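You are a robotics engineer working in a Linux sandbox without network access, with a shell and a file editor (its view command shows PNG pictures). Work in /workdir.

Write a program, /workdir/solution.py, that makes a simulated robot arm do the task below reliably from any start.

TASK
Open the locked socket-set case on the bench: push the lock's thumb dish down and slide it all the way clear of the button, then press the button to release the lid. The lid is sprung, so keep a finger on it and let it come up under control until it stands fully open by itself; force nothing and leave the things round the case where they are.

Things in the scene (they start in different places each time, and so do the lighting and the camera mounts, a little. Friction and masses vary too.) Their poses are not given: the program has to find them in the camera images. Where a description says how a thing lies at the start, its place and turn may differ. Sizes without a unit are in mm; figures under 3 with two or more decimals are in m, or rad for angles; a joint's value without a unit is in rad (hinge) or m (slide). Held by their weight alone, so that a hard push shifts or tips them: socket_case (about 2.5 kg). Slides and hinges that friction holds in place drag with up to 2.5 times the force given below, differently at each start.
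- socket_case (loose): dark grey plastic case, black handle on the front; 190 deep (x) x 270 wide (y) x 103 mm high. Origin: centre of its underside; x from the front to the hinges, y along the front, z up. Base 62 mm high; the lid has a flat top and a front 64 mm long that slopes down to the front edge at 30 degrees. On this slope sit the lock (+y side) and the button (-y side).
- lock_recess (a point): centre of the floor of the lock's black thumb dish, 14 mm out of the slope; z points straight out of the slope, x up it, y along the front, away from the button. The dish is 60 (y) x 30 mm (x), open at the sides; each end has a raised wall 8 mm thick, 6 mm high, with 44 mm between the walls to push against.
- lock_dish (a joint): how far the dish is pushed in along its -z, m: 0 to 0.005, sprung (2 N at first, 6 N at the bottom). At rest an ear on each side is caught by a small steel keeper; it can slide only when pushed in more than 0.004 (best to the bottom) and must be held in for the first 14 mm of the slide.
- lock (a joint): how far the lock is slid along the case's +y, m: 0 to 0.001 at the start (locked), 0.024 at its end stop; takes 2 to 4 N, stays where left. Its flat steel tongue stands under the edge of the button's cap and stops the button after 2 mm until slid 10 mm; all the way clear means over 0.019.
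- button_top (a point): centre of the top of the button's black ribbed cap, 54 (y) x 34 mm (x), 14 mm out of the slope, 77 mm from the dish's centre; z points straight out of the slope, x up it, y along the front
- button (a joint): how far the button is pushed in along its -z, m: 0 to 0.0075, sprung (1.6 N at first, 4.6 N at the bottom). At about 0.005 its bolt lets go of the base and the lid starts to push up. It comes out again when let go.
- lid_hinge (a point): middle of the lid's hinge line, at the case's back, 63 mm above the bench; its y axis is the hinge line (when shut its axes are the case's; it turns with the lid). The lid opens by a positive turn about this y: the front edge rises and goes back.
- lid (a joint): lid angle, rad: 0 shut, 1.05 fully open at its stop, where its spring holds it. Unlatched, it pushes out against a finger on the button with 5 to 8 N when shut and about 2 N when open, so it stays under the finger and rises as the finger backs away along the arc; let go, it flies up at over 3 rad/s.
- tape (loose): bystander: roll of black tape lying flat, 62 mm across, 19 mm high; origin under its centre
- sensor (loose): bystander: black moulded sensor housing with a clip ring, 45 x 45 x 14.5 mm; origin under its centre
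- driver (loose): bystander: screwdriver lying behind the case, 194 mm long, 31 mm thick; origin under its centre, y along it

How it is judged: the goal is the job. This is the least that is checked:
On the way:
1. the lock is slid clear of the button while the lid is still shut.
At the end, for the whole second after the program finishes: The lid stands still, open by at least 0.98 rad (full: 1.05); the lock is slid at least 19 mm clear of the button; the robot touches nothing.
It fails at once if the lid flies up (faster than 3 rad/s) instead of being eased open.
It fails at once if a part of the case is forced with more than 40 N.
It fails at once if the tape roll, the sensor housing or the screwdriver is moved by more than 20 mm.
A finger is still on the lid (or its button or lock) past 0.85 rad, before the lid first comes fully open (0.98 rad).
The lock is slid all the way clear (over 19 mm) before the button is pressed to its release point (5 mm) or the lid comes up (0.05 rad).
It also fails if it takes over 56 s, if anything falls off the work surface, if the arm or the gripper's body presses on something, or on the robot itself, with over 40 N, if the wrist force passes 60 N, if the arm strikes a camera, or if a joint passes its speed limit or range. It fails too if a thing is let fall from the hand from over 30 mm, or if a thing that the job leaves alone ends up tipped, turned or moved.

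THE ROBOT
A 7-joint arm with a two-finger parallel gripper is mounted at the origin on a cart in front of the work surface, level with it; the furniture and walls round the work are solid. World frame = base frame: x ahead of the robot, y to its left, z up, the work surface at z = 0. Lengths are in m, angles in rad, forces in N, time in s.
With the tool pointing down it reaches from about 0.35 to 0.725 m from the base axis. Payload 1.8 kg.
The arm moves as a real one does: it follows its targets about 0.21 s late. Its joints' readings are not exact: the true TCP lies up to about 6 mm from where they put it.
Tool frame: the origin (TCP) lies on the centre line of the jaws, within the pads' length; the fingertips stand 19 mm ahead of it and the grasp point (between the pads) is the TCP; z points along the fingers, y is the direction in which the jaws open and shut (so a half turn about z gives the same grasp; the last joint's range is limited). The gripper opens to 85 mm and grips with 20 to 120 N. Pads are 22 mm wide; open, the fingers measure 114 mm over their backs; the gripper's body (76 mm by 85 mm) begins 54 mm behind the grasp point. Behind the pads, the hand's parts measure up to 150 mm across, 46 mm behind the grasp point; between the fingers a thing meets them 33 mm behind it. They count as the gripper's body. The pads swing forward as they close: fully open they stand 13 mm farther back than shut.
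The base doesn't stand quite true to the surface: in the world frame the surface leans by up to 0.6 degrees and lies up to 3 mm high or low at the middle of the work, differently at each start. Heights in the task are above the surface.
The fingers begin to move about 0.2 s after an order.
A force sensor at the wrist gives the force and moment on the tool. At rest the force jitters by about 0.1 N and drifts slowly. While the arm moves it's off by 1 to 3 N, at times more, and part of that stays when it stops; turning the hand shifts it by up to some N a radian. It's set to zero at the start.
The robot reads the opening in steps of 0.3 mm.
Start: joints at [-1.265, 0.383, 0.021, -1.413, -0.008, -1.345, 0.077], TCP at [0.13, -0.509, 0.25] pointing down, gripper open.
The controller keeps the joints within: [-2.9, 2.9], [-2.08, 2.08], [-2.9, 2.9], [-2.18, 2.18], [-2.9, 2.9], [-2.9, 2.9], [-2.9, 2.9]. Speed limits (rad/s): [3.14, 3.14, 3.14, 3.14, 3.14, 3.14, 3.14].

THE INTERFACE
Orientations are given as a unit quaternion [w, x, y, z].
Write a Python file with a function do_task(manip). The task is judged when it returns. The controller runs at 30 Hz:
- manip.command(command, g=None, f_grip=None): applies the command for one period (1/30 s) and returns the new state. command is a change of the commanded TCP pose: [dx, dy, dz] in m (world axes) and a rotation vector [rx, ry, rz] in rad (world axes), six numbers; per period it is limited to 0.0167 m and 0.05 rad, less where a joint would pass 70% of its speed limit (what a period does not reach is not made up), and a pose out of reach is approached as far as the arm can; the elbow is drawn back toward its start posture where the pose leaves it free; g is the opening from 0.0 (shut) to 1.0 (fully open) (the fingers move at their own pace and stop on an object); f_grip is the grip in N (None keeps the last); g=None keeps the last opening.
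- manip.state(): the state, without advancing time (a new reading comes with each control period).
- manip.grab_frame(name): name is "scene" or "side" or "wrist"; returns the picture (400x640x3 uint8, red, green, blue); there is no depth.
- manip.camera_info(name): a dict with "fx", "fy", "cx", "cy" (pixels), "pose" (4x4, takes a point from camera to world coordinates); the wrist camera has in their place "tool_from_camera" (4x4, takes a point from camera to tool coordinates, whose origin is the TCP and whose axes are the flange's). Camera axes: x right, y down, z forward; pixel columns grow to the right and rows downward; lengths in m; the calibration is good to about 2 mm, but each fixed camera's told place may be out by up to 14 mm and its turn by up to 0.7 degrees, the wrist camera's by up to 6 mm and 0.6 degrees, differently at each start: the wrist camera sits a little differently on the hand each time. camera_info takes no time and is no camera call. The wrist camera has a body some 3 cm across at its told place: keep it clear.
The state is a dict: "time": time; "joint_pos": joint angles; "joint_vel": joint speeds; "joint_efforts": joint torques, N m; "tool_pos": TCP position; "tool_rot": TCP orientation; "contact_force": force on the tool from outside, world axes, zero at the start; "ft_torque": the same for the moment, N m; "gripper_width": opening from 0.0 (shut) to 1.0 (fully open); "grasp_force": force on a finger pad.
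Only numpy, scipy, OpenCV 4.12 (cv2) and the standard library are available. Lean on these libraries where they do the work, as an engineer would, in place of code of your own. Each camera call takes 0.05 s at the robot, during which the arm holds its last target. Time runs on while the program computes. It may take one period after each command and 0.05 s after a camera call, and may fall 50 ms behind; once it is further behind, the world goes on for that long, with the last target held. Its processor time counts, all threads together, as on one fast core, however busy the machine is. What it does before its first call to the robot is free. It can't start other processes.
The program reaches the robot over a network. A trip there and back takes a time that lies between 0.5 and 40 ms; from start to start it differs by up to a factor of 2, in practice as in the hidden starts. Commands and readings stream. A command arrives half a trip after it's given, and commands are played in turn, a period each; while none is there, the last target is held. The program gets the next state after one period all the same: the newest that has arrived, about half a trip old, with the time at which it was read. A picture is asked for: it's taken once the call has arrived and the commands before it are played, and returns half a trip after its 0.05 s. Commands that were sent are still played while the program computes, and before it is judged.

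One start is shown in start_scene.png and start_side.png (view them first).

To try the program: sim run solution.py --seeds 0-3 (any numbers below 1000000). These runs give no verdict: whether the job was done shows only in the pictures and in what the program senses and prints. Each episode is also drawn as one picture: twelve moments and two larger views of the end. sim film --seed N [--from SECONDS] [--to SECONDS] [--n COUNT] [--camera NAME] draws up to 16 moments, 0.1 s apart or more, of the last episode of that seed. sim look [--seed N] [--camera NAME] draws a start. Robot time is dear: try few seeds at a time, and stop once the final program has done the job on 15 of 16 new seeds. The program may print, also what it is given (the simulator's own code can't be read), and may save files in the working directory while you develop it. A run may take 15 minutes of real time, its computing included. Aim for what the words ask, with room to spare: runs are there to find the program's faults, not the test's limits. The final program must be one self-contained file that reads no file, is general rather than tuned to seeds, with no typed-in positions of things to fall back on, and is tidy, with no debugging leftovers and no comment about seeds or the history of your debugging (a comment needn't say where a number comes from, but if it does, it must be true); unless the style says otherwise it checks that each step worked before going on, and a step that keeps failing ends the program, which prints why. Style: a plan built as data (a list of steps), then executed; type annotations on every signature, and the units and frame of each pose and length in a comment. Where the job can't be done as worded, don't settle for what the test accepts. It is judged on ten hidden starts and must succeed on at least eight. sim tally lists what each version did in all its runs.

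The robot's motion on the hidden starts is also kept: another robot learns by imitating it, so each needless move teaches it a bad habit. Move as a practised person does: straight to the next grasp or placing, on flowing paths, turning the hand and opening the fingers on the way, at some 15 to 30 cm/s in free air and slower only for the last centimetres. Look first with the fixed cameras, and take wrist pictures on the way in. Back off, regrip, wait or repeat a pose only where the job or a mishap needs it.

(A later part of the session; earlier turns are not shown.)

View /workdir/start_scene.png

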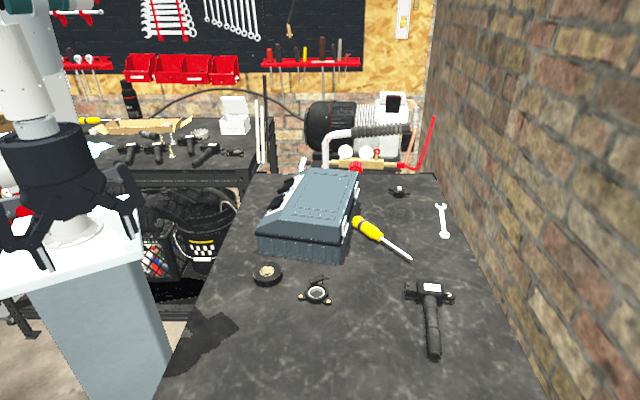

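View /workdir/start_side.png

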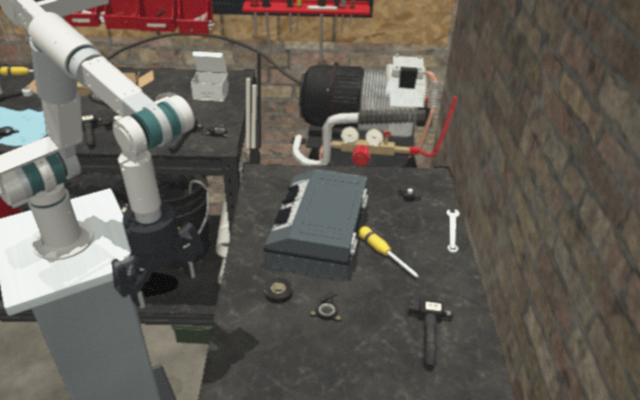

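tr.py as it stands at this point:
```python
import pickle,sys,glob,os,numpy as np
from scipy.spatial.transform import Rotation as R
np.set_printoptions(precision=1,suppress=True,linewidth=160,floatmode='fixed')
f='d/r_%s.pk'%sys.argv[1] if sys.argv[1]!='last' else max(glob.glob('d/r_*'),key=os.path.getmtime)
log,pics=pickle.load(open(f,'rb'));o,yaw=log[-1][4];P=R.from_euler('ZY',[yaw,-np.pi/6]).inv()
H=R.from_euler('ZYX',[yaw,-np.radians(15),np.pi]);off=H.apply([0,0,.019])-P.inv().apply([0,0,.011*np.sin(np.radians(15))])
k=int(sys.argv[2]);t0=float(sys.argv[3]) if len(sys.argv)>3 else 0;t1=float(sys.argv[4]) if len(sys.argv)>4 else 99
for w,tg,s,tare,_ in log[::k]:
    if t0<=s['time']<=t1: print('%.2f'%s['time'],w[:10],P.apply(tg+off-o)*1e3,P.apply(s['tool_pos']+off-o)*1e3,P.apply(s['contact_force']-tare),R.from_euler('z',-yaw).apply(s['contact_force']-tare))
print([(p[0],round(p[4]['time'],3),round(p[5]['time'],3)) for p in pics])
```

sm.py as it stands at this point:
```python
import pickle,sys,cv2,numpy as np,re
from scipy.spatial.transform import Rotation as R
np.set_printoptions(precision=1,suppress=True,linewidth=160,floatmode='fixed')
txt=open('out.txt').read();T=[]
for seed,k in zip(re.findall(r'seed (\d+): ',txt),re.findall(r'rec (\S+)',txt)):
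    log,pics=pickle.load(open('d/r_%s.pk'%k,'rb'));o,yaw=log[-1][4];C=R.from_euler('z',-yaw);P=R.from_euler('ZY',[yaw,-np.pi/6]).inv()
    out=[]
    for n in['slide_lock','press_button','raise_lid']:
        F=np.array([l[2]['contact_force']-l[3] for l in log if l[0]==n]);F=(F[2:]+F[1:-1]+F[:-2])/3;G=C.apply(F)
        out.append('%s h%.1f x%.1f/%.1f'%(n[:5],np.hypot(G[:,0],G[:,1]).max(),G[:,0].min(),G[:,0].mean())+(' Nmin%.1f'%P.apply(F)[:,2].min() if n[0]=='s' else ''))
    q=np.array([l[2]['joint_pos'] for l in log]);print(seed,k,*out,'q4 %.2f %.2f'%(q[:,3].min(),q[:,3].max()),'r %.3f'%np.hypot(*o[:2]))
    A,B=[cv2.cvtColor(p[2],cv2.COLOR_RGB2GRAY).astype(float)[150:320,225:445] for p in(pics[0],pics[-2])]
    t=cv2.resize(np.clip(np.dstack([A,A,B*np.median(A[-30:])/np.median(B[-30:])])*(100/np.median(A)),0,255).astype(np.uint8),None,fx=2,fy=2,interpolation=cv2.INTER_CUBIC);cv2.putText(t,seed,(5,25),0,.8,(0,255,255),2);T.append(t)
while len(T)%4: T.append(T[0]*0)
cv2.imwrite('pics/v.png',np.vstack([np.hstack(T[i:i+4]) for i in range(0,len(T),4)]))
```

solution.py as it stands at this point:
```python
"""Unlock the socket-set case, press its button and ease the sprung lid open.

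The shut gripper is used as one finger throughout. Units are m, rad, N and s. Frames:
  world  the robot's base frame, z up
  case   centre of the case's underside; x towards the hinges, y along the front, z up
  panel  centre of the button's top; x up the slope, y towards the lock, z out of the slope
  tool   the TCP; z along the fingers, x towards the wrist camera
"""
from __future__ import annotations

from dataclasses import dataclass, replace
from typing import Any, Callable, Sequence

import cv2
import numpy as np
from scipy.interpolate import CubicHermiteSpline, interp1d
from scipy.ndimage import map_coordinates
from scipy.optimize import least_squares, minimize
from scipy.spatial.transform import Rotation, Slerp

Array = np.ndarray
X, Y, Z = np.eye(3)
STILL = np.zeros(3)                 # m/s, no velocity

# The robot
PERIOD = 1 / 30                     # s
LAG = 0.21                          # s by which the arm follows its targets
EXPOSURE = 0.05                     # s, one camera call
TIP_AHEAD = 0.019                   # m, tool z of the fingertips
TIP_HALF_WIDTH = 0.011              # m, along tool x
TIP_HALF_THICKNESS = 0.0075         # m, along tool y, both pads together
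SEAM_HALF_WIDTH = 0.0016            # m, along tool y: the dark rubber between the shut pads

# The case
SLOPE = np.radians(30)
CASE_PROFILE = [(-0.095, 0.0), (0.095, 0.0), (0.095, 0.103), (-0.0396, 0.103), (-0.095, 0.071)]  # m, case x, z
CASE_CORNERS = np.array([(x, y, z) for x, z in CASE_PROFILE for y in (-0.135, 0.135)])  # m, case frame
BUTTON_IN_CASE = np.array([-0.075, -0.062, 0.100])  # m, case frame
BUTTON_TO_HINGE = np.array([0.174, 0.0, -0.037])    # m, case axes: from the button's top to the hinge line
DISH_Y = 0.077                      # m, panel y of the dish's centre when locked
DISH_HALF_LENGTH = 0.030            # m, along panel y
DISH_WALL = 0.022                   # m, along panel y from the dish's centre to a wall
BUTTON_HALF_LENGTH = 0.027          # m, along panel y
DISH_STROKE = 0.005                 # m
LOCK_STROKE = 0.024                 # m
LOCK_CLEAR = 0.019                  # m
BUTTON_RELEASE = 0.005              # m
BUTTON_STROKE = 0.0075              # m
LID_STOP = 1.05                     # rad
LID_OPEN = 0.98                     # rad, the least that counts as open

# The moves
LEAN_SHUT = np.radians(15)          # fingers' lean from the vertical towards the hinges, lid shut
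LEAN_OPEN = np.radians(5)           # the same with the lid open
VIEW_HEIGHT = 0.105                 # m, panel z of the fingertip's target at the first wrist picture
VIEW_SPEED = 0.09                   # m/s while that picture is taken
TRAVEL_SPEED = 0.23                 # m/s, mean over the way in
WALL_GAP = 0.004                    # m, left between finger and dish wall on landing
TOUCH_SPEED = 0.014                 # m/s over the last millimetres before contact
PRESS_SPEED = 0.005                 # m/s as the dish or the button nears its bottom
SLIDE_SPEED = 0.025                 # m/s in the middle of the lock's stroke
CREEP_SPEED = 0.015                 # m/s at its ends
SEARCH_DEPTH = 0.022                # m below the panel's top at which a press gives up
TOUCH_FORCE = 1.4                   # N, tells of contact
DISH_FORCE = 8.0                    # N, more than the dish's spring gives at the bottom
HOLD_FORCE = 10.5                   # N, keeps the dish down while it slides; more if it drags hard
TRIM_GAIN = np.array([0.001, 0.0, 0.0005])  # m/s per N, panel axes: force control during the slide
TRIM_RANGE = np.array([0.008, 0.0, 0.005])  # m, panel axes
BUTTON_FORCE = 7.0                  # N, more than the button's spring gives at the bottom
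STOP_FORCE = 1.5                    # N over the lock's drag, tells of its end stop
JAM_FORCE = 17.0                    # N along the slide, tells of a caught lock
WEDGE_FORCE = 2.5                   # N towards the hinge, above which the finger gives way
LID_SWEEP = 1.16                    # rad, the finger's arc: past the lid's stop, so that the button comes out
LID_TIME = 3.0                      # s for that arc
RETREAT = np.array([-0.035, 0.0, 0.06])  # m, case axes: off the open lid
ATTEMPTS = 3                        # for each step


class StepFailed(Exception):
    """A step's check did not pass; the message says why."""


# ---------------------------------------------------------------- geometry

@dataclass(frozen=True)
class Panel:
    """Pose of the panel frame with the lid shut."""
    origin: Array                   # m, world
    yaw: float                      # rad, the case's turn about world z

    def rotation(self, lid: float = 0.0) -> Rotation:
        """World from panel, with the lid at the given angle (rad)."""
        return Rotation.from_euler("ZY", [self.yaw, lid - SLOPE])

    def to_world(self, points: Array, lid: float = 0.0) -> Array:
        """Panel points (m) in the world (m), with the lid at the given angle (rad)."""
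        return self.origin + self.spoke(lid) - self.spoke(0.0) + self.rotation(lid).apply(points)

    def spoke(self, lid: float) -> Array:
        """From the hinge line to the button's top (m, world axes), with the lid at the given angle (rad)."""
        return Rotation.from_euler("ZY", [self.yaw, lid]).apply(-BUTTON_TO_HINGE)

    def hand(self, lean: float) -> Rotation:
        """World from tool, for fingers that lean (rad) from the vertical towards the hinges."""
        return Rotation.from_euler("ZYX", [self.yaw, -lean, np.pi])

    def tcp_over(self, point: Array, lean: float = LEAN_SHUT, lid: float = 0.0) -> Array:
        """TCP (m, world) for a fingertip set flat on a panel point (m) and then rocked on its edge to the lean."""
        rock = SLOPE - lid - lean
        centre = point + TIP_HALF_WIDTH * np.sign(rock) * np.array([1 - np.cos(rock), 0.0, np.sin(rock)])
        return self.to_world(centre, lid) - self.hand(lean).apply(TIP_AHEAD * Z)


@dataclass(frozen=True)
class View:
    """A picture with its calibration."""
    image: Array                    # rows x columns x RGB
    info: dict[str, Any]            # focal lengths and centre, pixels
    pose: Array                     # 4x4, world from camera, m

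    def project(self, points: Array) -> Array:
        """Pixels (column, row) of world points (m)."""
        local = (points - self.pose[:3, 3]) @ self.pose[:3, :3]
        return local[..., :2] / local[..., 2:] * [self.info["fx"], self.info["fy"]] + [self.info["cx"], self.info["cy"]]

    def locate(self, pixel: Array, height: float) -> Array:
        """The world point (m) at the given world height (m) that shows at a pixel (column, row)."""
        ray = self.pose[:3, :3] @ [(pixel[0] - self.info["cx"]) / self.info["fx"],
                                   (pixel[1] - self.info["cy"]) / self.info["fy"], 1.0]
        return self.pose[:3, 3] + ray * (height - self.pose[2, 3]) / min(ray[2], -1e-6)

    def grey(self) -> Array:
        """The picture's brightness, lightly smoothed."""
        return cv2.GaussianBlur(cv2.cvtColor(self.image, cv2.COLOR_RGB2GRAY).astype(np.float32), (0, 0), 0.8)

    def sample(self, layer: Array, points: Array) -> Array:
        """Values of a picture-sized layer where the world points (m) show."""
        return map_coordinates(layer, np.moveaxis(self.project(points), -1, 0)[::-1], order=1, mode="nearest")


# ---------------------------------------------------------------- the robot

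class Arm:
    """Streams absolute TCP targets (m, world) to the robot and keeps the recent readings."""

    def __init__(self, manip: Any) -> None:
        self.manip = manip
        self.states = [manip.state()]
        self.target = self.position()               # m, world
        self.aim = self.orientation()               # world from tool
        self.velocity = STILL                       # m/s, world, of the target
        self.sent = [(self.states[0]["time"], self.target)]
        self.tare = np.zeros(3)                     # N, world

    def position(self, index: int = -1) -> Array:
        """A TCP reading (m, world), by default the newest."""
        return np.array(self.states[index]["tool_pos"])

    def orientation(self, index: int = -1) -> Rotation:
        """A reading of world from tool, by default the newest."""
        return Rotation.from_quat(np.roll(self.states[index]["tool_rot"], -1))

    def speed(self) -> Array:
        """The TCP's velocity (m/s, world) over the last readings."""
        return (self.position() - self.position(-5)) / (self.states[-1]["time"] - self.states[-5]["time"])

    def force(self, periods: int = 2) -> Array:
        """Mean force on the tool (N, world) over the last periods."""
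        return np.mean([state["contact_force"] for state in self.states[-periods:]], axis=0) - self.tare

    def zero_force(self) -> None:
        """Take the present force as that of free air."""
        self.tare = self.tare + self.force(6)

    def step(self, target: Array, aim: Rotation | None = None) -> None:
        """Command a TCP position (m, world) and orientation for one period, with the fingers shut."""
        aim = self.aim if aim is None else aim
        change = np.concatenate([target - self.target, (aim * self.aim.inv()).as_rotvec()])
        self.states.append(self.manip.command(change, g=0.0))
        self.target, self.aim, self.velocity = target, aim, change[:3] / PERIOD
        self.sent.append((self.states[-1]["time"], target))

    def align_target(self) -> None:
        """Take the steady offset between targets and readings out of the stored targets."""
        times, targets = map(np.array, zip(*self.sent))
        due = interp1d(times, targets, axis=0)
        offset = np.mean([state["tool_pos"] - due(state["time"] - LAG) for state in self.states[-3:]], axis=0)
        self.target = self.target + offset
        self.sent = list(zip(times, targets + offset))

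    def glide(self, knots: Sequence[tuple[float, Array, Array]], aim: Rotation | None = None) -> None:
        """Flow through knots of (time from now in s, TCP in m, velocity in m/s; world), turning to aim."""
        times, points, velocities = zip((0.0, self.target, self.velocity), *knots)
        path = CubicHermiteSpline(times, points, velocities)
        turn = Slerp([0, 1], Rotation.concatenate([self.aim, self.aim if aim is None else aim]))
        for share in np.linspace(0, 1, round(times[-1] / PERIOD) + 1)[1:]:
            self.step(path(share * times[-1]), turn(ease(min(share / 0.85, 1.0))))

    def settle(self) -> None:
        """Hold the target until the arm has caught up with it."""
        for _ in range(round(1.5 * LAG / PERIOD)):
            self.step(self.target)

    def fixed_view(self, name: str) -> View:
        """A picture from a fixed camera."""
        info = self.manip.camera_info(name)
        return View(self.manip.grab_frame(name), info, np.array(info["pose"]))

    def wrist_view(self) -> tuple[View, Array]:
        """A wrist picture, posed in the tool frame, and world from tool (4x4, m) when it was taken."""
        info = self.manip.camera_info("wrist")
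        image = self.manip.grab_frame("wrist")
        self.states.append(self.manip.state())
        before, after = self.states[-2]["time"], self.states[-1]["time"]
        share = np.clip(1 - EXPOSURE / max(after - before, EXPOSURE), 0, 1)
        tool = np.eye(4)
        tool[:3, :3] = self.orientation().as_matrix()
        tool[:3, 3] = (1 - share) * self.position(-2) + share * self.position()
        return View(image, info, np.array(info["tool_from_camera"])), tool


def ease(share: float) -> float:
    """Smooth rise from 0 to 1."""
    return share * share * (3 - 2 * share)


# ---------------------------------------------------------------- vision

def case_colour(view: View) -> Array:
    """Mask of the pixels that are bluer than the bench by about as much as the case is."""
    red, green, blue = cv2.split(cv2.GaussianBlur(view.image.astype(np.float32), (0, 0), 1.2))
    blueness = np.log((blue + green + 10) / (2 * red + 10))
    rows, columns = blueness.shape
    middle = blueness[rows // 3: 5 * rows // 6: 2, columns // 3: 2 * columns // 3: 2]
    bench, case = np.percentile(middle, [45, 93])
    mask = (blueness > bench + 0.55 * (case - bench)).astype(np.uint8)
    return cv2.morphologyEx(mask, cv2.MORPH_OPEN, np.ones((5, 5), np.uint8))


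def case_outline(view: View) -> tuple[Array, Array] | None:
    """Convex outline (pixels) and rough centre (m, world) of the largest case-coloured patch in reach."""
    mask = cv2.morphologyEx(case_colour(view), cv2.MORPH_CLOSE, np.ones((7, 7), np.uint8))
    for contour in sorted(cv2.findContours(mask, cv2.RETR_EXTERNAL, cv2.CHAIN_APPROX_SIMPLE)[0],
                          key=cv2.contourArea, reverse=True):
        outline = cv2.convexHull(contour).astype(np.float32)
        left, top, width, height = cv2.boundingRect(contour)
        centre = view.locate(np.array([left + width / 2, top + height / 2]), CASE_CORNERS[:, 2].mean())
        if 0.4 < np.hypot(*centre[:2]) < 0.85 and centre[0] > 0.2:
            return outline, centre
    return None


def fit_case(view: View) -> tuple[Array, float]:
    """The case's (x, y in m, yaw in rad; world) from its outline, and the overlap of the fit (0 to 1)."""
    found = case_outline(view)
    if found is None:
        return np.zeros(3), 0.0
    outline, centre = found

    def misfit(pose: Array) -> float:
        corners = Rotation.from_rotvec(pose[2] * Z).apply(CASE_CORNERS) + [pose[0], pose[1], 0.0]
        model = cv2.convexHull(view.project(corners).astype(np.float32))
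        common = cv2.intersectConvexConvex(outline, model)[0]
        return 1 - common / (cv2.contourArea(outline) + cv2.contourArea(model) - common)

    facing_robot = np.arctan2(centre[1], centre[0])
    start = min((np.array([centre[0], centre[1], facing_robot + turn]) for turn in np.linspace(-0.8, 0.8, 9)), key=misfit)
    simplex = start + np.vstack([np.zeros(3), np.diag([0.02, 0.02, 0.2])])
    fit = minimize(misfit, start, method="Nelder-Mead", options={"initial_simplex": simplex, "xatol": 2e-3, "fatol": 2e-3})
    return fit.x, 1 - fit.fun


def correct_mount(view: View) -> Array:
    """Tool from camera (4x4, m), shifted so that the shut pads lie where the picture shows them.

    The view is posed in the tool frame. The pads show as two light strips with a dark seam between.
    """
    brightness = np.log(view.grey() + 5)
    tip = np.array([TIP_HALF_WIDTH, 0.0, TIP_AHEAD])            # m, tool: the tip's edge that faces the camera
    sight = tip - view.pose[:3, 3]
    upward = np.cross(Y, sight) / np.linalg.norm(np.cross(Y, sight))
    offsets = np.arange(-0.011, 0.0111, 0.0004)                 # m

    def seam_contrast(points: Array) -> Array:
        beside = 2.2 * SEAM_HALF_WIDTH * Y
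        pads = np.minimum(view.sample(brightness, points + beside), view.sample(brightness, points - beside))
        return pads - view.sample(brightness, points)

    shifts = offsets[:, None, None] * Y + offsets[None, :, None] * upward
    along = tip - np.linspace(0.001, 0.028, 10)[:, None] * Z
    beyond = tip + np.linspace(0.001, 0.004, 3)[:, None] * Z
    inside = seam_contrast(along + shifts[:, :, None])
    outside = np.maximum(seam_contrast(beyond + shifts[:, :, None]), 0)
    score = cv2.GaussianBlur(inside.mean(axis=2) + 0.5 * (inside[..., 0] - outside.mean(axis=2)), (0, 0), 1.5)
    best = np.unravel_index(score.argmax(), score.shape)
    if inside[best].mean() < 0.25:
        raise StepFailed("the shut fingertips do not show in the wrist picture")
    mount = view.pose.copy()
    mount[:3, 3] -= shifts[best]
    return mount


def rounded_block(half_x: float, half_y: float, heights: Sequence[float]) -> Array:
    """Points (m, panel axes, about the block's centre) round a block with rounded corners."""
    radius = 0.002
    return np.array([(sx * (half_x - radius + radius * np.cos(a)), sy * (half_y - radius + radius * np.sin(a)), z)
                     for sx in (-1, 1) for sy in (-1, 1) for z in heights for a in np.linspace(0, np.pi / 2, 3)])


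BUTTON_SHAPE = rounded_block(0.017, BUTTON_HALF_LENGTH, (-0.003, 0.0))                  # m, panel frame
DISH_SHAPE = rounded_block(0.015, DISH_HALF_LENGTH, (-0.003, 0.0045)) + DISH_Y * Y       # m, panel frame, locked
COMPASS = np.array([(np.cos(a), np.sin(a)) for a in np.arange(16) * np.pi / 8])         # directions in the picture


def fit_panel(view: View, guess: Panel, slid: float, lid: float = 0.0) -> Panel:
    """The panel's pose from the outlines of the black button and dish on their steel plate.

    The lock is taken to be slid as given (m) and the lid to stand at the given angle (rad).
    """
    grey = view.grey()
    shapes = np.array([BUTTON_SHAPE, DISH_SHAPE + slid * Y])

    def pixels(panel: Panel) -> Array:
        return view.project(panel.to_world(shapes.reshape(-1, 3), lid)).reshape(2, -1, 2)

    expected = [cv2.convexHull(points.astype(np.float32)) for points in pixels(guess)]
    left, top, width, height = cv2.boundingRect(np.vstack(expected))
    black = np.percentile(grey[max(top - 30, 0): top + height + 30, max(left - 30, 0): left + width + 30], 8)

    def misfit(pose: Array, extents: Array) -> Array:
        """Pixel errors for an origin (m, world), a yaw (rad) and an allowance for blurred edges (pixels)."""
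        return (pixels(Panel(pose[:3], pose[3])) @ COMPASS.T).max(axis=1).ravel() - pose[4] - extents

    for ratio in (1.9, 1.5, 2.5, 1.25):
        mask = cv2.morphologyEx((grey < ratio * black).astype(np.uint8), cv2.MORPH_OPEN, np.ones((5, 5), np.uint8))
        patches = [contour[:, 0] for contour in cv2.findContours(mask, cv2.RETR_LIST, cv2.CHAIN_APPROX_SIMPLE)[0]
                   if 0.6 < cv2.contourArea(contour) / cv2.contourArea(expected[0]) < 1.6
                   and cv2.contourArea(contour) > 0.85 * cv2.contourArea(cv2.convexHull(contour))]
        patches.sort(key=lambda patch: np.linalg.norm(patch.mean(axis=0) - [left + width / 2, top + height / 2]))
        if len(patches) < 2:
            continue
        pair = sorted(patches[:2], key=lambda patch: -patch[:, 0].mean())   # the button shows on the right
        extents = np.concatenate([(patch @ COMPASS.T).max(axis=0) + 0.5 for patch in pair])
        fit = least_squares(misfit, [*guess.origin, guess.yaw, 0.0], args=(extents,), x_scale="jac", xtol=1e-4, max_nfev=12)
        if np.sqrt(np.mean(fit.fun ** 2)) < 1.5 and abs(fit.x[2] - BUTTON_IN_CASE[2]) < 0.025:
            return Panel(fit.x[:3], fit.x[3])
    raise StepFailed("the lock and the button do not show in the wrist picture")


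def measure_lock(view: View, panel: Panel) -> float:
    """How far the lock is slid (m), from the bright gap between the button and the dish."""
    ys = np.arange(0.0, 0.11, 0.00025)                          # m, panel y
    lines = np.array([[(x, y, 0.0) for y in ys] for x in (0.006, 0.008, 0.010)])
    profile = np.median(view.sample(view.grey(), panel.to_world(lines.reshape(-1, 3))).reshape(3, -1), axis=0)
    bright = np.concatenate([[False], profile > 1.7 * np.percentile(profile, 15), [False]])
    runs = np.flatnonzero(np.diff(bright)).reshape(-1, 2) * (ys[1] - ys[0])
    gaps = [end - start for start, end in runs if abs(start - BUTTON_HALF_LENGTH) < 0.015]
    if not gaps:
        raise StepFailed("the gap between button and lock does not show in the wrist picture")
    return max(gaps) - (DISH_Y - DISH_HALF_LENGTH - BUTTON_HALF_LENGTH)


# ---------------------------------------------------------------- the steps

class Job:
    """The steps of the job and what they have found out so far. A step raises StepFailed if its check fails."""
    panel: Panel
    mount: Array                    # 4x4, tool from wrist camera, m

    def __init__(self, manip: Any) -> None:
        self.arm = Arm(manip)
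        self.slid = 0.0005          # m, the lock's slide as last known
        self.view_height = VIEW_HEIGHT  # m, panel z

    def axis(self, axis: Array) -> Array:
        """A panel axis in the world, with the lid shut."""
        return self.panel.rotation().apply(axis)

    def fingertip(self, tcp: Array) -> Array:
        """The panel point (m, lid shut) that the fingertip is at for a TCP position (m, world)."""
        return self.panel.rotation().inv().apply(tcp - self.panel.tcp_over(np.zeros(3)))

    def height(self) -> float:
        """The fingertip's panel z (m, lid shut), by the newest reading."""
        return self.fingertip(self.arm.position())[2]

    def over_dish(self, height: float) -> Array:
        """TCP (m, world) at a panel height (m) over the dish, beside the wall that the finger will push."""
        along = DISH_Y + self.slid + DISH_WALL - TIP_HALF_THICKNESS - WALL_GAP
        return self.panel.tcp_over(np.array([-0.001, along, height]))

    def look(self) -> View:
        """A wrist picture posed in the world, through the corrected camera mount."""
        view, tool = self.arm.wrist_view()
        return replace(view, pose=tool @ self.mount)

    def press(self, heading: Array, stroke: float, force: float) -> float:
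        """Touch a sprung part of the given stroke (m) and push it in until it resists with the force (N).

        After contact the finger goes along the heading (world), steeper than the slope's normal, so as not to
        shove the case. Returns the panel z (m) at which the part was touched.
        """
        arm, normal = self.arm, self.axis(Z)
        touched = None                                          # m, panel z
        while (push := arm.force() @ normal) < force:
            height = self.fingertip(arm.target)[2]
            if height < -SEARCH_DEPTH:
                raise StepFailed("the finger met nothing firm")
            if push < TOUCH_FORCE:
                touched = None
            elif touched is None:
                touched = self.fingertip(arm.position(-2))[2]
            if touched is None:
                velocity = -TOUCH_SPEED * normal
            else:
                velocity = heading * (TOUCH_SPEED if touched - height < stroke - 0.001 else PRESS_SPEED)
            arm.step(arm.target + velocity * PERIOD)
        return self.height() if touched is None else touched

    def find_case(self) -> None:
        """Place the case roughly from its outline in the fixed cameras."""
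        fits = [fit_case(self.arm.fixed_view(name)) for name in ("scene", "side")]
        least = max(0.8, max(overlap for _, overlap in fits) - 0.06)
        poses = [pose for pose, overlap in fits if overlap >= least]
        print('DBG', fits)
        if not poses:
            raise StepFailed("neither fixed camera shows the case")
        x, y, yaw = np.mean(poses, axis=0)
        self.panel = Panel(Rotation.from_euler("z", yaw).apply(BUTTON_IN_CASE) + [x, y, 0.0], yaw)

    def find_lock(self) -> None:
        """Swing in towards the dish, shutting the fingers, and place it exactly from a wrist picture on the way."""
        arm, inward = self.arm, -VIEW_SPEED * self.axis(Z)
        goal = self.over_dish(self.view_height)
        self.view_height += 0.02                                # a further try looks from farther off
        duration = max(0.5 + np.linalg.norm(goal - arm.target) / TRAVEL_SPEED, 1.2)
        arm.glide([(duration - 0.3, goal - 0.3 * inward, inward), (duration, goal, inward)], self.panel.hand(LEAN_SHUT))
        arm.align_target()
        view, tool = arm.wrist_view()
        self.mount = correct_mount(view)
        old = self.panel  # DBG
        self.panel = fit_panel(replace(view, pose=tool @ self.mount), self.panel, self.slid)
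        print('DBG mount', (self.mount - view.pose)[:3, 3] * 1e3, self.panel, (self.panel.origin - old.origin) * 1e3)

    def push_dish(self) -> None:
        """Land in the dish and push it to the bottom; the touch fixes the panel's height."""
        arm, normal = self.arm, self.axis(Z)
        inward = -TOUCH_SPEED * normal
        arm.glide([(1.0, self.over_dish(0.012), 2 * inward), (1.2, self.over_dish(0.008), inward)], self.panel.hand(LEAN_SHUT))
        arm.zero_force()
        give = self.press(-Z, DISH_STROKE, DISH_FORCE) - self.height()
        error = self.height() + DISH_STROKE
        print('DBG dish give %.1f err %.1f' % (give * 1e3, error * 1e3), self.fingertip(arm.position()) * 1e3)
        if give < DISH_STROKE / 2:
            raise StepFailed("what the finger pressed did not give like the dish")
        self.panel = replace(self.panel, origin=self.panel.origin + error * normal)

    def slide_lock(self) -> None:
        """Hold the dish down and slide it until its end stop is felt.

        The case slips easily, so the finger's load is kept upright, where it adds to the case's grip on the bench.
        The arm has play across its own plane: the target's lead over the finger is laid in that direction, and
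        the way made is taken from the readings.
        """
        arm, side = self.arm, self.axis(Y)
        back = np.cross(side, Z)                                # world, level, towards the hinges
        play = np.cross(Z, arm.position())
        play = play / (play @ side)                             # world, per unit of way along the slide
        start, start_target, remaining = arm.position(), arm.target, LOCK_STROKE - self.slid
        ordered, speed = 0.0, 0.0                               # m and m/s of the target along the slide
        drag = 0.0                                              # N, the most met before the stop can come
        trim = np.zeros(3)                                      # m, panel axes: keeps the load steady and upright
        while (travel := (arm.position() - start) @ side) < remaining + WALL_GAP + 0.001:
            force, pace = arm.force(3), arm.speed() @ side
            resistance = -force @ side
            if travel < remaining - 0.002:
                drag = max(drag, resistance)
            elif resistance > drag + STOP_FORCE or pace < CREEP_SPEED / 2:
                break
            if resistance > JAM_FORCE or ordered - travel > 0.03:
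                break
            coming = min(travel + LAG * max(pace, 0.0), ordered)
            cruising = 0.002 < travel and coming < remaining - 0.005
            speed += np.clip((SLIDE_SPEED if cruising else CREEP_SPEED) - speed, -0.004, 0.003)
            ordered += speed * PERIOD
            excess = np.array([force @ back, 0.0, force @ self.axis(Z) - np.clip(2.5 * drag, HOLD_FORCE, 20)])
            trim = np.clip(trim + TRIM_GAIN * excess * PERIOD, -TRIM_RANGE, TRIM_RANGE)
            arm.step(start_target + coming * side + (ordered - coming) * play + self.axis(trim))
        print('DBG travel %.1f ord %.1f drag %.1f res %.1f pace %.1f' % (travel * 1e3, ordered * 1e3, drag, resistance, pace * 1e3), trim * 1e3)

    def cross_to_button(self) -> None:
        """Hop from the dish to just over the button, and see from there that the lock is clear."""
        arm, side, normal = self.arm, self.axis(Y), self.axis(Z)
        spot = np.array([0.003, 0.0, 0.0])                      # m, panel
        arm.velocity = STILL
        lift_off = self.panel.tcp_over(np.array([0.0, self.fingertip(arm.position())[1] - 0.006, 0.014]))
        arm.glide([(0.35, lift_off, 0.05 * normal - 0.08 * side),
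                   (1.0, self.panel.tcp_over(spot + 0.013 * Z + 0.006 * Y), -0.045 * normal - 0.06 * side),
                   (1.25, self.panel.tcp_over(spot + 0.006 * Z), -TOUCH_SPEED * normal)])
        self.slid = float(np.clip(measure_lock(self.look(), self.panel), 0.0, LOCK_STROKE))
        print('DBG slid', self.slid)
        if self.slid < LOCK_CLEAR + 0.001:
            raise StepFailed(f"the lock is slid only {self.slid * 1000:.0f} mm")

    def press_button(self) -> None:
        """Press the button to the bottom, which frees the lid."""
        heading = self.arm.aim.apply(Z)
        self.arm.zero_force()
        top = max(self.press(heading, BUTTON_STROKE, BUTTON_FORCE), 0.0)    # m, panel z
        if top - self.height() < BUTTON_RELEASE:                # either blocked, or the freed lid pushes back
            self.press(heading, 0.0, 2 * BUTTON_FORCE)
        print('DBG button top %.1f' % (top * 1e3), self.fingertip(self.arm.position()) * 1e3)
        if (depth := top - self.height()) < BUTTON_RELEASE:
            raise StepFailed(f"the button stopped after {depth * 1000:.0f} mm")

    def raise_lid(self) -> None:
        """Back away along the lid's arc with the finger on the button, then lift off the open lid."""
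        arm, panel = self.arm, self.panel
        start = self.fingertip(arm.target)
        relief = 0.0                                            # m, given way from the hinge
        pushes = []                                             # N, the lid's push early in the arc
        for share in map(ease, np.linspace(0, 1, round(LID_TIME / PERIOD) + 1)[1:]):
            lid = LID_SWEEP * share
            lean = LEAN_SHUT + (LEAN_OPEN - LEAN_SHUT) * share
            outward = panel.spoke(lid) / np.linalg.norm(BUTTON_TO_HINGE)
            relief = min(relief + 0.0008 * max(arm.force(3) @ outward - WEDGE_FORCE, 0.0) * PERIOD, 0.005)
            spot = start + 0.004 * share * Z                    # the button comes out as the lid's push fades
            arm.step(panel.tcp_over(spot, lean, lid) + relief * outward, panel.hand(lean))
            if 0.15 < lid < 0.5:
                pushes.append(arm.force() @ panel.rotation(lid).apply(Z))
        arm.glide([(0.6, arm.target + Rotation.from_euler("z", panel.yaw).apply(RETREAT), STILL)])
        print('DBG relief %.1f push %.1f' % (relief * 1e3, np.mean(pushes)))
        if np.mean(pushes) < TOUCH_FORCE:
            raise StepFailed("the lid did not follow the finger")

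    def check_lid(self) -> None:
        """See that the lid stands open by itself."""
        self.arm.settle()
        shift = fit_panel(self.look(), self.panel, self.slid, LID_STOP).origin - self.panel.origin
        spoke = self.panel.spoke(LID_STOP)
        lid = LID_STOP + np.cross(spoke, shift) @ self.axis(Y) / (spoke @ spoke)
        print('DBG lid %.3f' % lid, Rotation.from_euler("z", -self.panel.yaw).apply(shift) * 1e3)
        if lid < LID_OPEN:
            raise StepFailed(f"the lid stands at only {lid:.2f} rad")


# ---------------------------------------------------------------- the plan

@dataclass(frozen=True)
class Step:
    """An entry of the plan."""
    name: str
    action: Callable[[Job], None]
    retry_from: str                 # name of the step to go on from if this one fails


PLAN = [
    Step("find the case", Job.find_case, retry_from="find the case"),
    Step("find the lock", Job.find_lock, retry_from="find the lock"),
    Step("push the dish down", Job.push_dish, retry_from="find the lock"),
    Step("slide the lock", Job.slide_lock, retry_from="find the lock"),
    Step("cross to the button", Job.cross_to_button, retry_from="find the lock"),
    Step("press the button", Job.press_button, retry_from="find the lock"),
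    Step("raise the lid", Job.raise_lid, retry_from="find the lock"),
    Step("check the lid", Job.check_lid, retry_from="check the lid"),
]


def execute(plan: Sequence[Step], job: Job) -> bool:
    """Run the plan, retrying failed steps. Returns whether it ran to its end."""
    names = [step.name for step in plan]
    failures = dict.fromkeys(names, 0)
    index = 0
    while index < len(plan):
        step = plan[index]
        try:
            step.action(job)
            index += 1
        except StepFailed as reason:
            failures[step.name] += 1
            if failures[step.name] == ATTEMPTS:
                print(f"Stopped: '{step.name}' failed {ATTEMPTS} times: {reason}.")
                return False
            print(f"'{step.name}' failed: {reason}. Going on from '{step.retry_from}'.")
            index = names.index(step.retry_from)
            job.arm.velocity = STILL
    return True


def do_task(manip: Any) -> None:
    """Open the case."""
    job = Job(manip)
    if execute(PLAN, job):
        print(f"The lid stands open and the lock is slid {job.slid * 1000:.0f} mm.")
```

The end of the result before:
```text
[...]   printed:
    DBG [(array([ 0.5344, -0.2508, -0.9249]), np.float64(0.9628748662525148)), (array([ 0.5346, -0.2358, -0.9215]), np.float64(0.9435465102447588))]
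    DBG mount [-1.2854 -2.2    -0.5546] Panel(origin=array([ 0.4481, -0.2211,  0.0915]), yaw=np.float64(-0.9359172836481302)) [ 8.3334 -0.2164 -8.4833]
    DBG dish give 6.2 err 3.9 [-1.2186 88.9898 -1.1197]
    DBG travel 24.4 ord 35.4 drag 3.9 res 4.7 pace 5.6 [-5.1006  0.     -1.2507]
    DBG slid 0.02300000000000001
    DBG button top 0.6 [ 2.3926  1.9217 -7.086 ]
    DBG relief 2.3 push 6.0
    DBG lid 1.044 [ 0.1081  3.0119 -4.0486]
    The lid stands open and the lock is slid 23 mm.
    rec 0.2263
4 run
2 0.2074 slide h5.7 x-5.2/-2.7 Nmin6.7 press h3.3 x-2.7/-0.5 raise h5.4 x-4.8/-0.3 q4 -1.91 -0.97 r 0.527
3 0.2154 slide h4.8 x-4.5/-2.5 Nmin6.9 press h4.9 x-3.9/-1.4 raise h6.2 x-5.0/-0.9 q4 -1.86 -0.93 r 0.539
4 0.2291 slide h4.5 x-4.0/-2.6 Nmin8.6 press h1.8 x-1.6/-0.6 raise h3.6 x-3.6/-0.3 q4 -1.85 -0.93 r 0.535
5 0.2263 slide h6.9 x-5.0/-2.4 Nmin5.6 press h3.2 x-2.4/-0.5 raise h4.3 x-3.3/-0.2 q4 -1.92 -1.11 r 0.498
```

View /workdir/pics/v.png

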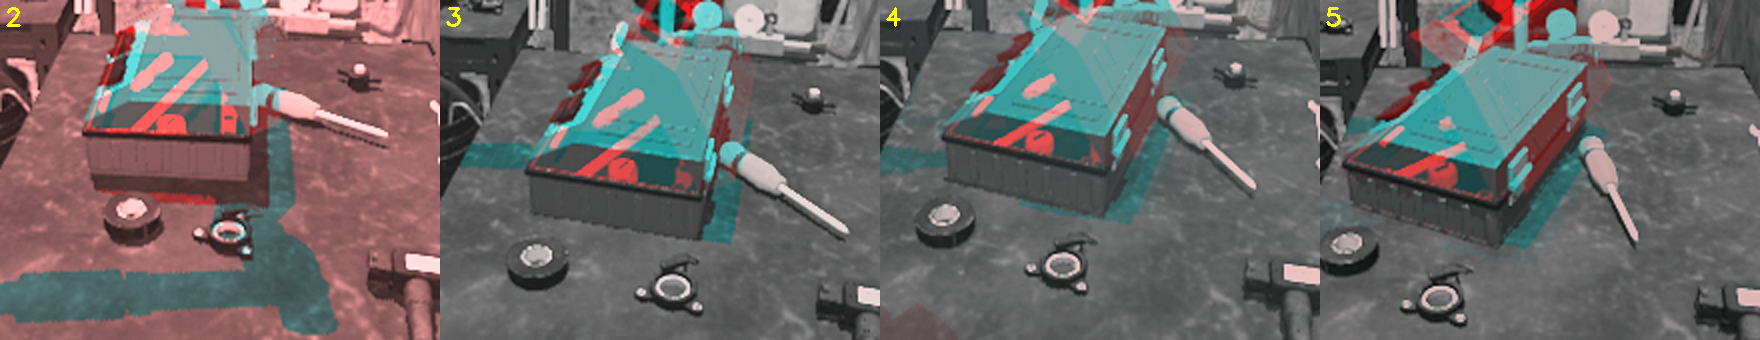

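```bash
cd /workdir; python3 tr.py 0.2263 2 4.2 8.4; python3 tr.py 0.2154 2 9.5 11.3; python3 - <<'E'
import pickle,numpy as np
np.set_printoptions(precision=0,suppress=True,linewidth=200)
log,_=pickle.load(open('d/r_0.2263.pk','rb'));t=np.array([l[2]['time'] for l in log]);p=np.array([l[2]['tool_pos'] for l in log])
print((np.linalg.norm(p[3:]-p[:-3],axis=1)/(t[3:]-t[:-3])*1e3)[::3]);print([(l[0],round(a,2),round(b-a,2)) for l,a,b in zip(log[1:],t,t[1:]) if b-a>.05]);print(p[:130:10]*1e3)
E
```

```text
4.22 push_dish [-0.6 88.0  2.7] [-0.0 88.5  6.0] [ 0.0 -0.1 -0.1] [ 0.1 -0.1 -0.0]
4.29 push_dish [-0.6 88.0  1.8] [-0.1 88.6  4.5] [-0.1 -0.4  0.3] [-0.3 -0.4  0.2]
4.36 push_dish [-0.6 88.0  0.9] [-0.1 88.7  3.3] [0.1 0.1 0.4] [-0.1  0.1  0.4]
4.42 push_dish [-0.6 88.0 -0.1] [-0.1 88.7  2.2] [0.4 0.3 0.2] [0.3 0.3 0.3]
4.49 push_dish [-0.6 88.0 -1.0] [-0.2 88.8  1.2] [-0.4 -0.3  1.9] [-1.3 -0.3  1.5]
4.56 push_dish [-0.9 88.0 -1.9] [-0.2 88.9  0.5] [-0.3 -0.7  2.4] [-1.5 -0.7  1.9]
4.62 push_dish [-1.3 88.0 -2.7] [-0.1 88.9 -0.4] [-0.2 -0.2  3.0] [-1.6 -0.2  2.5]
4.69 push_dish [-1.6 88.0 -3.2] [-0.2 88.9 -1.3] [-0.3 -0.5  3.8] [-2.1 -0.5  3.1]
4.76 push_dish [-1.8 88.0 -3.5] [-0.2 88.9 -2.1] [-0.3 -0.6  4.4] [-2.4 -0.6  3.7]
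4.83 push_dish [-2.0 88.0 -3.8] [-0.3 88.9 -2.9] [-0.3 -1.0  4.5] [-2.5 -1.0  3.7]
4.89 push_dish [-2.1 88.0 -4.1] [-0.3 88.9 -3.4] [-0.2 -1.1  4.9] [-2.6 -1.1  4.2]
4.96 push_dish [-2.3 88.0 -4.4] [-0.4 89.0 -3.9] [ 0.3 -1.1  5.5] [-2.5 -1.1  5.0]
5.03 push_dish [-2.5 88.0 -4.7] [-0.4 88.9 -4.3] [ 0.4 -0.8  5.9] [-2.6 -0.8  5.4]
5.09 push_dish [-2.6 88.0 -5.0] [-0.6 88.9 -4.5] [ 0.5 -0.7  6.5] [-2.8 -0.7  5.8]
5.16 push_dish [-2.8 88.0 -5.3] [-0.8 89.0 -4.8] [ 1.1 -0.8  7.0] [-2.6 -0.8  6.6]
5.22 push_dish [-3.0 88.0 -5.6] [-0.8 89.0 -4.9] [ 0.8 -1.3  8.2] [-3.4 -1.3  7.5]
5.29 slide_lock [-3.2 88.1 -5.7] [-0.8 89.0 -5.1] [ 0.7 -1.5  8.9] [-3.8 -1.5  8.0]
5.36 slide_lock [-3.7 88.6 -5.6] [-0.9 89.0 -5.2] [ 0.8 -1.4 10.0] [-4.3 -1.4  9.1]
5.42 slide_lock [-4.5 89.5 -5.3] [-0.9 89.0 -5.3] [ 1.0 -1.9 10.6] [-4.4 -1.9  9.7]
5.49 slide_lock [-5.5 90.5 -5.0] [-0.9 89.1 -5.3] [ 1.1 -2.0 10.6] [-4.3 -2.0  9.7]
5.56 slide_lock [-6.4 91.5 -4.6] [-1.0 89.1 -5.3] [ 1.8 -2.1 10.4] [-3.7 -2.1  9.9]
5.62 slide_lock [-7.2 92.5 -4.3] [-1.1 89.2 -5.3] [ 1.9 -2.8  9.8] [-3.3 -2.8  9.5]
5.69 slide_lock [-8.0 93.5 -3.9] [-1.2 89.2 -5.2] [ 2.3 -3.1  9.5] [-2.8 -3.1  9.4]
5.76 slide_lock [-8.7 94.5 -3.7] [-1.1 89.3 -5.3] [ 2.3 -2.8  9.9] [-2.9 -2.8  9.8]
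5.83 slide_lock [-9.6 95.5 -3.3] [-1.2 89.3 -5.3] [ 2.6 -2.8 10.4] [-2.9 -2.8 10.4]
5.89 slide_lock [-10.5  96.5  -2.9] [-1.2 89.4 -5.2] [ 2.7 -2.9  9.4] [-2.3 -2.9  9.5]
5.96 slide_lock [-11.2  97.5  -2.6] [-1.2 89.4 -5.2] [ 2.6 -2.6  9.2] [-2.4 -2.6  9.3]
6.03 slide_lock [-12.0  98.5  -2.3] [-1.3 89.4 -5.1] [ 2.7 -2.5  8.4] [-1.9 -2.5  8.6]
6.09 slide_lock [-12.8  99.5  -2.0] [-1.3 89.3 -5.0] [ 2.8 -2.1  7.6] [-1.4 -2.1  8.0]
6.16 slide_lock [-13.4 100.5  -1.8] [-1.4 89.5 -5.0] [ 3.2 -2.8  7.2] [-0.9 -2.8  7.8]
6.22 slide_lock [-13.9 101.5  -1.6] [-1.4 89.7 -4.9] [ 2.9 -3.2  6.6] [-0.8 -3.2  7.2]
6.29 slide_lock [-13.9 102.5  -1.8] [-1.4 90.4 -4.9] [ 2.6 -3.4  5.8] [-0.6 -3.4  6.3]
6.36 slide_lock [-13.6 103.5  -2.2] [-1.5 91.1 -4.8] [ 3.4 -3.0  5.7] [ 0.1 -3.0  6.6]
6.42 slide_lock [-13.4 104.8  -2.4] [-1.5 92.1 -4.8] [ 3.3 -2.9  5.4] [ 0.1 -2.9  6.3]
6.49 slide_lock [-13.3 106.4  -2.6] [-1.5 93.3 -4.9] [ 3.5 -3.1  6.0] [ 0.1 -3.1  7.0]
6.56 slide_lock [-13.2 108.1  -2.8] [-1.5 94.7 -5.0] [ 3.8 -3.6  6.7] [-0.1 -3.6  7.7]
6.62 slide_lock [-13.0 109.8  -3.1] [-1.5 96.2 -5.1] [ 3.2 -2.6  7.7] [-1.1 -2.6  8.3]
6.69 slide_lock [-12.9 111.4  -3.3] [-1.5 97.9 -5.1] [ 3.0 -3.1  9.0] [-1.9 -3.1  9.3]
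6.76 slide_lock [-12.6 113.1  -3.6] [-1.5 99.6 -5.2] [ 3.4 -4.0  8.8] [-1.5 -4.0  9.3]
6.83 slide_lock [-12.4 114.8  -3.8] [ -1.5 101.5  -5.3] [ 2.8 -3.5  9.5] [-2.3 -3.5  9.6]
6.89 slide_lock [-12.1 116.3  -4.1] [ -1.5 103.4  -5.4] [ 2.5 -3.0 10.2] [-2.9 -3.0 10.1]
6.96 slide_lock [-11.6 117.4  -4.5] [ -1.5 105.3  -5.4] [ 2.8 -3.0 10.7] [-2.9 -3.0 10.7]
7.03 slide_lock [-11.2 118.4  -4.9] [ -1.5 107.2  -5.5] [ 3.3 -2.8 11.4] [-2.9 -2.8 11.5]
7.09 slide_lock [-11.0 119.4  -5.1] [ -1.5 109.1  -5.6] [ 3.0 -3.7 12.9] [-3.8 -3.7 12.7]
7.16 slide_lock [-11.0 120.4  -5.1] [ -1.5 110.7  -5.7] [ 2.7 -3.9 13.8] [-4.5 -3.9 13.3]
7.22 slide_lock [-11.0 121.4  -5.2] [ -1.5 112.6  -5.7] [ 3.3 -3.6 13.6] [-3.9 -3.6 13.4]
7.29 slide_lock [-10.9 122.4  -5.3] [ -1.6 113.4  -5.7] [ 3.0 -4.3 13.7] [-4.2 -4.3 13.3]
7.36 slide_lock [-13.3 123.4  -4.0] [ -1.5 113.4  -6.0] [ 2.4 -4.9 15.8] [-5.9 -4.9 14.9]
7.42 cross_to_b [-12.0 122.7  -2.8] [ -1.2 113.7  -6.2] [ 2.7 -5.0 15.8] [-5.6 -5.0 15.0]
7.49 cross_to_b [ -9.0 120.8   0.2] [ -0.7 114.2  -6.1] [ 2.9 -3.9 12.6] [-3.8 -3.9 12.4]
7.56 cross_to_b [ -5.2 117.7   4.3] [ -0.7 114.1  -5.8] [ 2.9 -3.8 10.7] [-2.8 -3.8 10.7]
7.62 cross_to_b [ -1.7 113.8   8.8] [ -0.6 114.1  -5.4] [ 3.0 -2.7  6.9] [-0.8 -2.7  7.5]
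7.69 cross_to_b [  0.2 109.0  12.9] [ -0.5 114.0  -3.5] [ 2.9 -2.4  4.1] [ 0.4 -2.4  5.0]
7.76 cross_to_b [  0.4 103.1  16.1] [ -0.9 114.2  -0.1] [ 2.2 -1.1  2.0] [ 0.9 -1.1  2.8]
7.83 cross_to_b [ 0.6 94.4 18.4] [ -4.7 115.4   4.6] [-3.0 -1.1 -0.9] [-2.2 -1.1 -2.2]
7.89 cross_to_b [ 0.9 83.7 20.1] [ -2.1 115.6   9.8] [-0.2  2.6  0.4] [-0.4  2.6  0.3]
7.96 cross_to_b [ 1.3 71.4 21.0] [ -0.1 108.3  13.2] [ 0.3  1.0 -0.4] [ 0.4  1.0 -0.2]
8.03 cross_to_b [ 1.8 58.5 21.3] [-0.3 96.8 16.0] [-1.0  1.4  0.4] [-1.1  1.4 -0.1]
8.09 cross_to_b [ 2.2 45.5 20.9] [ 0.8 85.9 17.9] [0.9 0.4 0.0] [0.7 0.4 0.4]
8.16 cross_to_b [ 2.6 33.1 19.9] [ 1.7 74.1 19.0] [ 0.3 -0.2 -0.1] [ 0.4 -0.2  0.1]
8.22 cross_to_b [ 3.0 22.1 18.3] [ 2.5 61.5 19.4] [-0.6  0.9 -0.8] [-0.1  0.9 -1.0]
8.29 cross_to_b [ 3.3 13.1 16.2] [ 3.2 49.0 19.2] [-0.1  0.8  0.4] [-0.3  0.8  0.3]
8.36 cross_to_b [ 3.4  6.9 13.6] [ 3.8 37.1 18.5] [0.1 0.6 0.1] [0.0 0.6 0.1]
[('scene', 0.0, 0.058), ('side', 0.058, 0.125), ('wrist', 2.858, 2.925), ('wrist', 8.625, 8.692), ('wrist', 13.792, 13.858), ('scene', 13.858, 13.925), ('side', 13.925, 13.992)]
9.55 press_butt [ 3.4 -0.0  0.4] [2.9 1.9 3.1] [-0.1 -0.3  0.7] [-0.5 -0.3  0.6]
9.62 press_butt [ 3.4 -0.0 -0.5] [2.5 2.2 2.1] [-0.3 -0.2  0.6] [-0.6 -0.2  0.4]
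9.68 press_butt [ 3.4 -0.0 -1.5] [2.2 2.6 1.2] [-0.2 -0.2  0.6] [-0.5 -0.2  0.4]
9.75 press_butt [ 3.3 -0.0 -2.4] [2.0 2.6 0.3] [0.5 0.8 2.7] [-0.9  0.8  2.6]
9.82 press_butt [ 3.0 -0.0 -3.3] [ 2.0  2.5 -0.7] [0.8 1.2 2.7] [-0.6  1.2  2.8]
9.88 press_butt [ 2.8 -0.0 -4.2] [ 2.0  2.5 -1.6] [1.0 1.2 3.2] [-0.8  1.2  3.3]
9.95 press_butt [ 2.5 -0.0 -5.1] [ 2.0  2.4 -2.5] [0.6 1.5 3.6] [-1.2  1.5  3.4]
10.02 press_butt [ 2.4 -0.0 -5.7] [ 2.1  2.5 -3.4] [-0.1  2.2  3.6] [-1.9  2.2  3.1]
10.08 press_butt [ 2.3 -0.0 -6.0] [ 2.1  2.5 -4.3] [-0.1  2.5  4.0] [-2.1  2.5  3.4]
10.15 press_butt [ 2.2 -0.0 -6.3] [ 3.8  2.4 -4.8] [1.7 2.6 6.2] [-1.6  2.6  6.2]
10.22 press_butt [ 2.1 -0.0 -6.7] [ 3.3  2.4 -5.4] [1.3 2.6 5.0] [-1.4  2.6  5.0]
10.28 press_butt [ 2.0 -0.0 -7.0] [ 3.1  2.4 -5.8] [1.3 2.4 6.1] [-1.9  2.4  5.9]
10.35 press_butt [ 1.9 -0.0 -7.3] [ 2.7  2.4 -6.1] [0.4 2.7 6.1] [-2.7  2.7  5.5]
10.42 press_butt [ 1.8 -0.0 -7.6] [ 2.4  2.4 -6.5] [-0.1  2.6  6.4] [-3.2  2.6  5.5]
10.48 press_butt [ 1.8 -0.0 -8.0] [ 2.1  2.5 -6.8] [-0.4  2.8  6.8] [-3.8  2.8  5.7]
10.55 press_butt [ 1.7 -0.0 -8.3] [ 1.9  2.4 -7.1] [-0.5  3.3  7.2] [-4.0  3.3  6.0]
10.62 raise_lid [ 1.8 -0.0 -8.0] [ 1.7  2.4 -7.4] [-0.6  3.0  8.0] [-4.5  3.0  6.6]
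10.68 raise_lid [ 2.2 -0.0 -7.2] [ 1.6  2.4 -7.6] [-0.5  3.6  9.2] [-5.1  3.6  7.7]
10.75 raise_lid [ 3.0 -0.0 -6.1] [ 1.6  2.4 -7.6] [-0.3  3.8  9.1] [-4.8  3.8  7.8]
10.82 raise_lid [ 4.1 -0.0 -4.6] [ 1.7  2.4 -7.5] [-0.5  3.8  9.1] [-5.0  3.8  7.6]
10.88 raise_lid [ 5.6 -0.0 -2.8] [ 1.8  2.4 -7.3] [-0.7  3.6  6.5] [-3.8  3.6  5.3]
10.95 raise_lid [ 7.5 -0.0 -0.7] [ 2.3  2.4 -6.7] [-0.5  3.7  6.6] [-3.7  3.7  5.5]
11.02 raise_lid [ 9.8 -0.0  1.7] [ 3.1  2.4 -5.9] [0.1 3.4 6.2] [-3.0  3.4  5.5]
11.08 raise_lid [12.4 -0.0  4.2] [ 4.3  2.4 -4.8] [-0.4  3.7  5.2] [-3.0  3.7  4.3]
11.15 raise_lid [15.4 -0.0  6.9] [ 6.1  2.4 -2.9] [0.5 3.4 5.3] [-2.2  3.4  4.8]
11.22 raise_lid [18.7 -0.0  9.8] [ 8.4  2.3 -0.7] [0.6 3.8 6.2] [-2.6  3.8  5.7]
11.28 raise_lid [22.3 -0.0 12.8] [11.2  2.3  1.9] [0.2 3.8 4.8] [-2.2  3.8  4.2]
[('scene', 0.0, 0.058), ('side', 0.058, 0.125), ('wrist', 2.625, 2.683), ('wrist', 9.083, 9.15), ('wrist', 14.45, 14.508), ('scene', 14.508, 14.575), ('side', 14.575, 14.633)]
[  1.  13.  15.  78. 149. 153. 205. 229. 256. 277. 294. 307. 316. 325. 336. 301. 307. 285. 269. 244. 218. 191. 162. 135. 106.  90.  90.  81.  70.  93. 112. 124. 132. 134. 125. 113.  96.  73.  49.
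  31.  21.  17.  13.  13.  13.  12.   8.   6.   5.   3.   2.   1.   1.   2.   1.   1.   1.   1.   1.   3.  10.  14.  19.  22.  25.  28.  29.  28.  27.  27.   8.   6.   7.   6.  35.  79.  84. 167.
 169. 187. 186. 167. 136.  92.  23.  15.  18.  19.  18.  18.  15.  15.  15.  17.  12.   8.   6.   1.   1.   8.  16.  36.  47.  57.  65.  74.  79.  87.  94. 108. 119. 110. 108. 108. 107. 106. 103.
 100.  95.  90.  82.  71.  44.  63.  52.  37.  24.  14.  33. 117. 159. 160. 127.  59.  22.]
[('push_dish', np.float64(2.86), np.float64(0.1)), ('press_button', np.float64(8.62), np.float64(0.1))]
[[ 137. -506.  250.]
 [ 136. -504.  252.]
 [ 163. -463.  256.]
 [ 213. -397.  262.]
 [ 275. -316.  267.]
 [ 340. -232.  269.]
 [ 395. -161.  265.]
 [ 436. -117.  253.]
 [ 460. -114.  232.]
 [ 472. -127.  204.]
 [ 487. -140.  168.]
 [ 504. -153.  136.]
 [ 513. -160.  121.]]
```

```bash
cd /workdir; python3 - <<'E'
s=open('solution.py').read()
def rep(a,b):
    global s
    assert s.count(a)==1,a
    s=s.replace(a,b)
rep('''        arm, side = self.arm, self.axis(Y)
        back''','''        arm, side, normal = self.arm, self.axis(Y), self.axis(Z)
        back''')
rep('''per unit of way along the slide
''','''per unit of way along the slide
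        play -= 0.35 * max(play @ normal, 0.0) * normal         # errs towards keeping the dish down
''')
rep("force @ self.axis(Z) - np","force @ normal - np")
rep("0.0, 0.0005])  # m/s per N","0.0, 0.0006])  # m/s per N")
rep("TRAVEL_SPEED = 0.23 ","TRAVEL_SPEED = 0.21 ")
rep("[0.174, 0.0, -0.037]","[0.173, 0.0, -0.037]")
rep("self.over_dish(0.012), 2 * inward), (1.2, self.over_dish(0.008)","self.over_dish(0.014), 2 * inward), (1.2, self.over_dish(0.010)")
rep('''        if give < DISH_STROKE / 2:
''','''        held_in = 0.002 < self.slid < KEEPER_LENGTH + 0.002     # a half-slid dish stays down under its keepers
        if give < DISH_STROKE / 2 and not held_in:
''')
rep("LOCK_CLEAR = ","KEEPER_LENGTH = 0.014               # m of the lock's stroke\nLOCK_CLEAR = ")
open('solution.py','w').write(s)
E
cat > inj.py <<'E'

_n={'s':0,'b':0}
_sl,_pb=Job.slide_lock,Job.press_button
def slide_lock(self):
    global LOCK_STROKE
    _n['s']+=1
    if _n['s']==1: LOCK_STROKE=0.004
    _sl(self);LOCK_STROKE=0.024
def press_button(self):
    _n['b']+=1
    if _n['b']>1: _pb(self)
PLAN[3]=replace(PLAN[3],action=slide_lock);PLAN[5]=replace(PLAN[5],action=press_button)
E
cat solution.py inj.py harness.py > dev2.py; sim run dev2.py --seeds 6 | tee out.txt; python3 sm.py
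```

```text
seed 6: ran (31.81 s)
  peaks (forces smoothed over 0.04 s; joint_speed as a share of its limit): {'wrist_N': 14.16, 'joint_speed': 0.27}
  printed:
    DBG [(array([ 0.5384, -0.193 , -0.5831]), np.float64(0.9535330484179899)), (array([ 0.5517, -0.1947, -0.6111]), np.float64(0.9783867940356639))]
    DBG mount [ 4.5908 -3.      1.981 ] Panel(origin=array([ 0.4467, -0.214 ,  0.0995]), yaw=np.float64(-0.5922322222453881)) [ -1.4488 -11.0644  -0.465 ]
    DBG dish give 6.0 err -0.5 [-1.4216 88.4848 -5.5044]
    DBG travel 8.5 ord 22.0 drag 4.0 res 3.8 pace 18.1 [-4.3852  0.     -0.4995]
    DBG slid 0.01125
    'cross to the button' failed: the lock is slid only 11 mm. Going on from 'find the lock'.
    DBG mount [ 4.5908 -3.      1.981 ] Panel(origin=array([ 0.4473, -0.2129,  0.1015]), yaw=np.float64(-0.6050975393258989)) [0.382  1.2555 2.3702]
    DBG dish give 2.5 err -1.8 [ -0.0947 100.4108  -6.7523]
    DBG travel 13.8 ord 30.2 drag 3.6 res 4.4 pace 6.9 [-8.      0.     -0.5661]
    DBG slid 0.024
    DBG relief 0.0 push -0.0
    'raise the lid' failed: the lid did not follow the finger. Going on from 'find the lock'.
    DBG mount [ 4.5908 -3.      1.981 ] Panel(origin=array([ 0.4467, -0.2134,  0.1017]), yaw=np.float64(-0.5924249604297429)) [-1.3151  0.0317  1.7097]
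    DBG dish give 6.0 err -2.6 [ -4.1922 109.2938  -7.5736]
    DBG travel 0.0 ord 0.0 drag 0.0 res 1.5 pace 0.5 [0. 0. 0.]
    DBG slid 0.024
    DBG button top 1.6 [ 0.0625 -2.3066 -6.66  ]
    DBG relief 1.3 push 3.3
    DBG lid 1.035 [-2.342   0.7696 -1.6205]
    The lid stands open and the lock is slid 24 mm.
    rec 0.2388
seed 6 drawn, picture: /workdir/pics/film_12_6.png
1 run
6 0.2388 slide h8.0 x-7.5/-3.7 Nmin7.5 press h2.3 x-2.3/-0.3 raise h4.8 x-4.8/-0.2 q4 -1.97 -1.03 r 0.496
```

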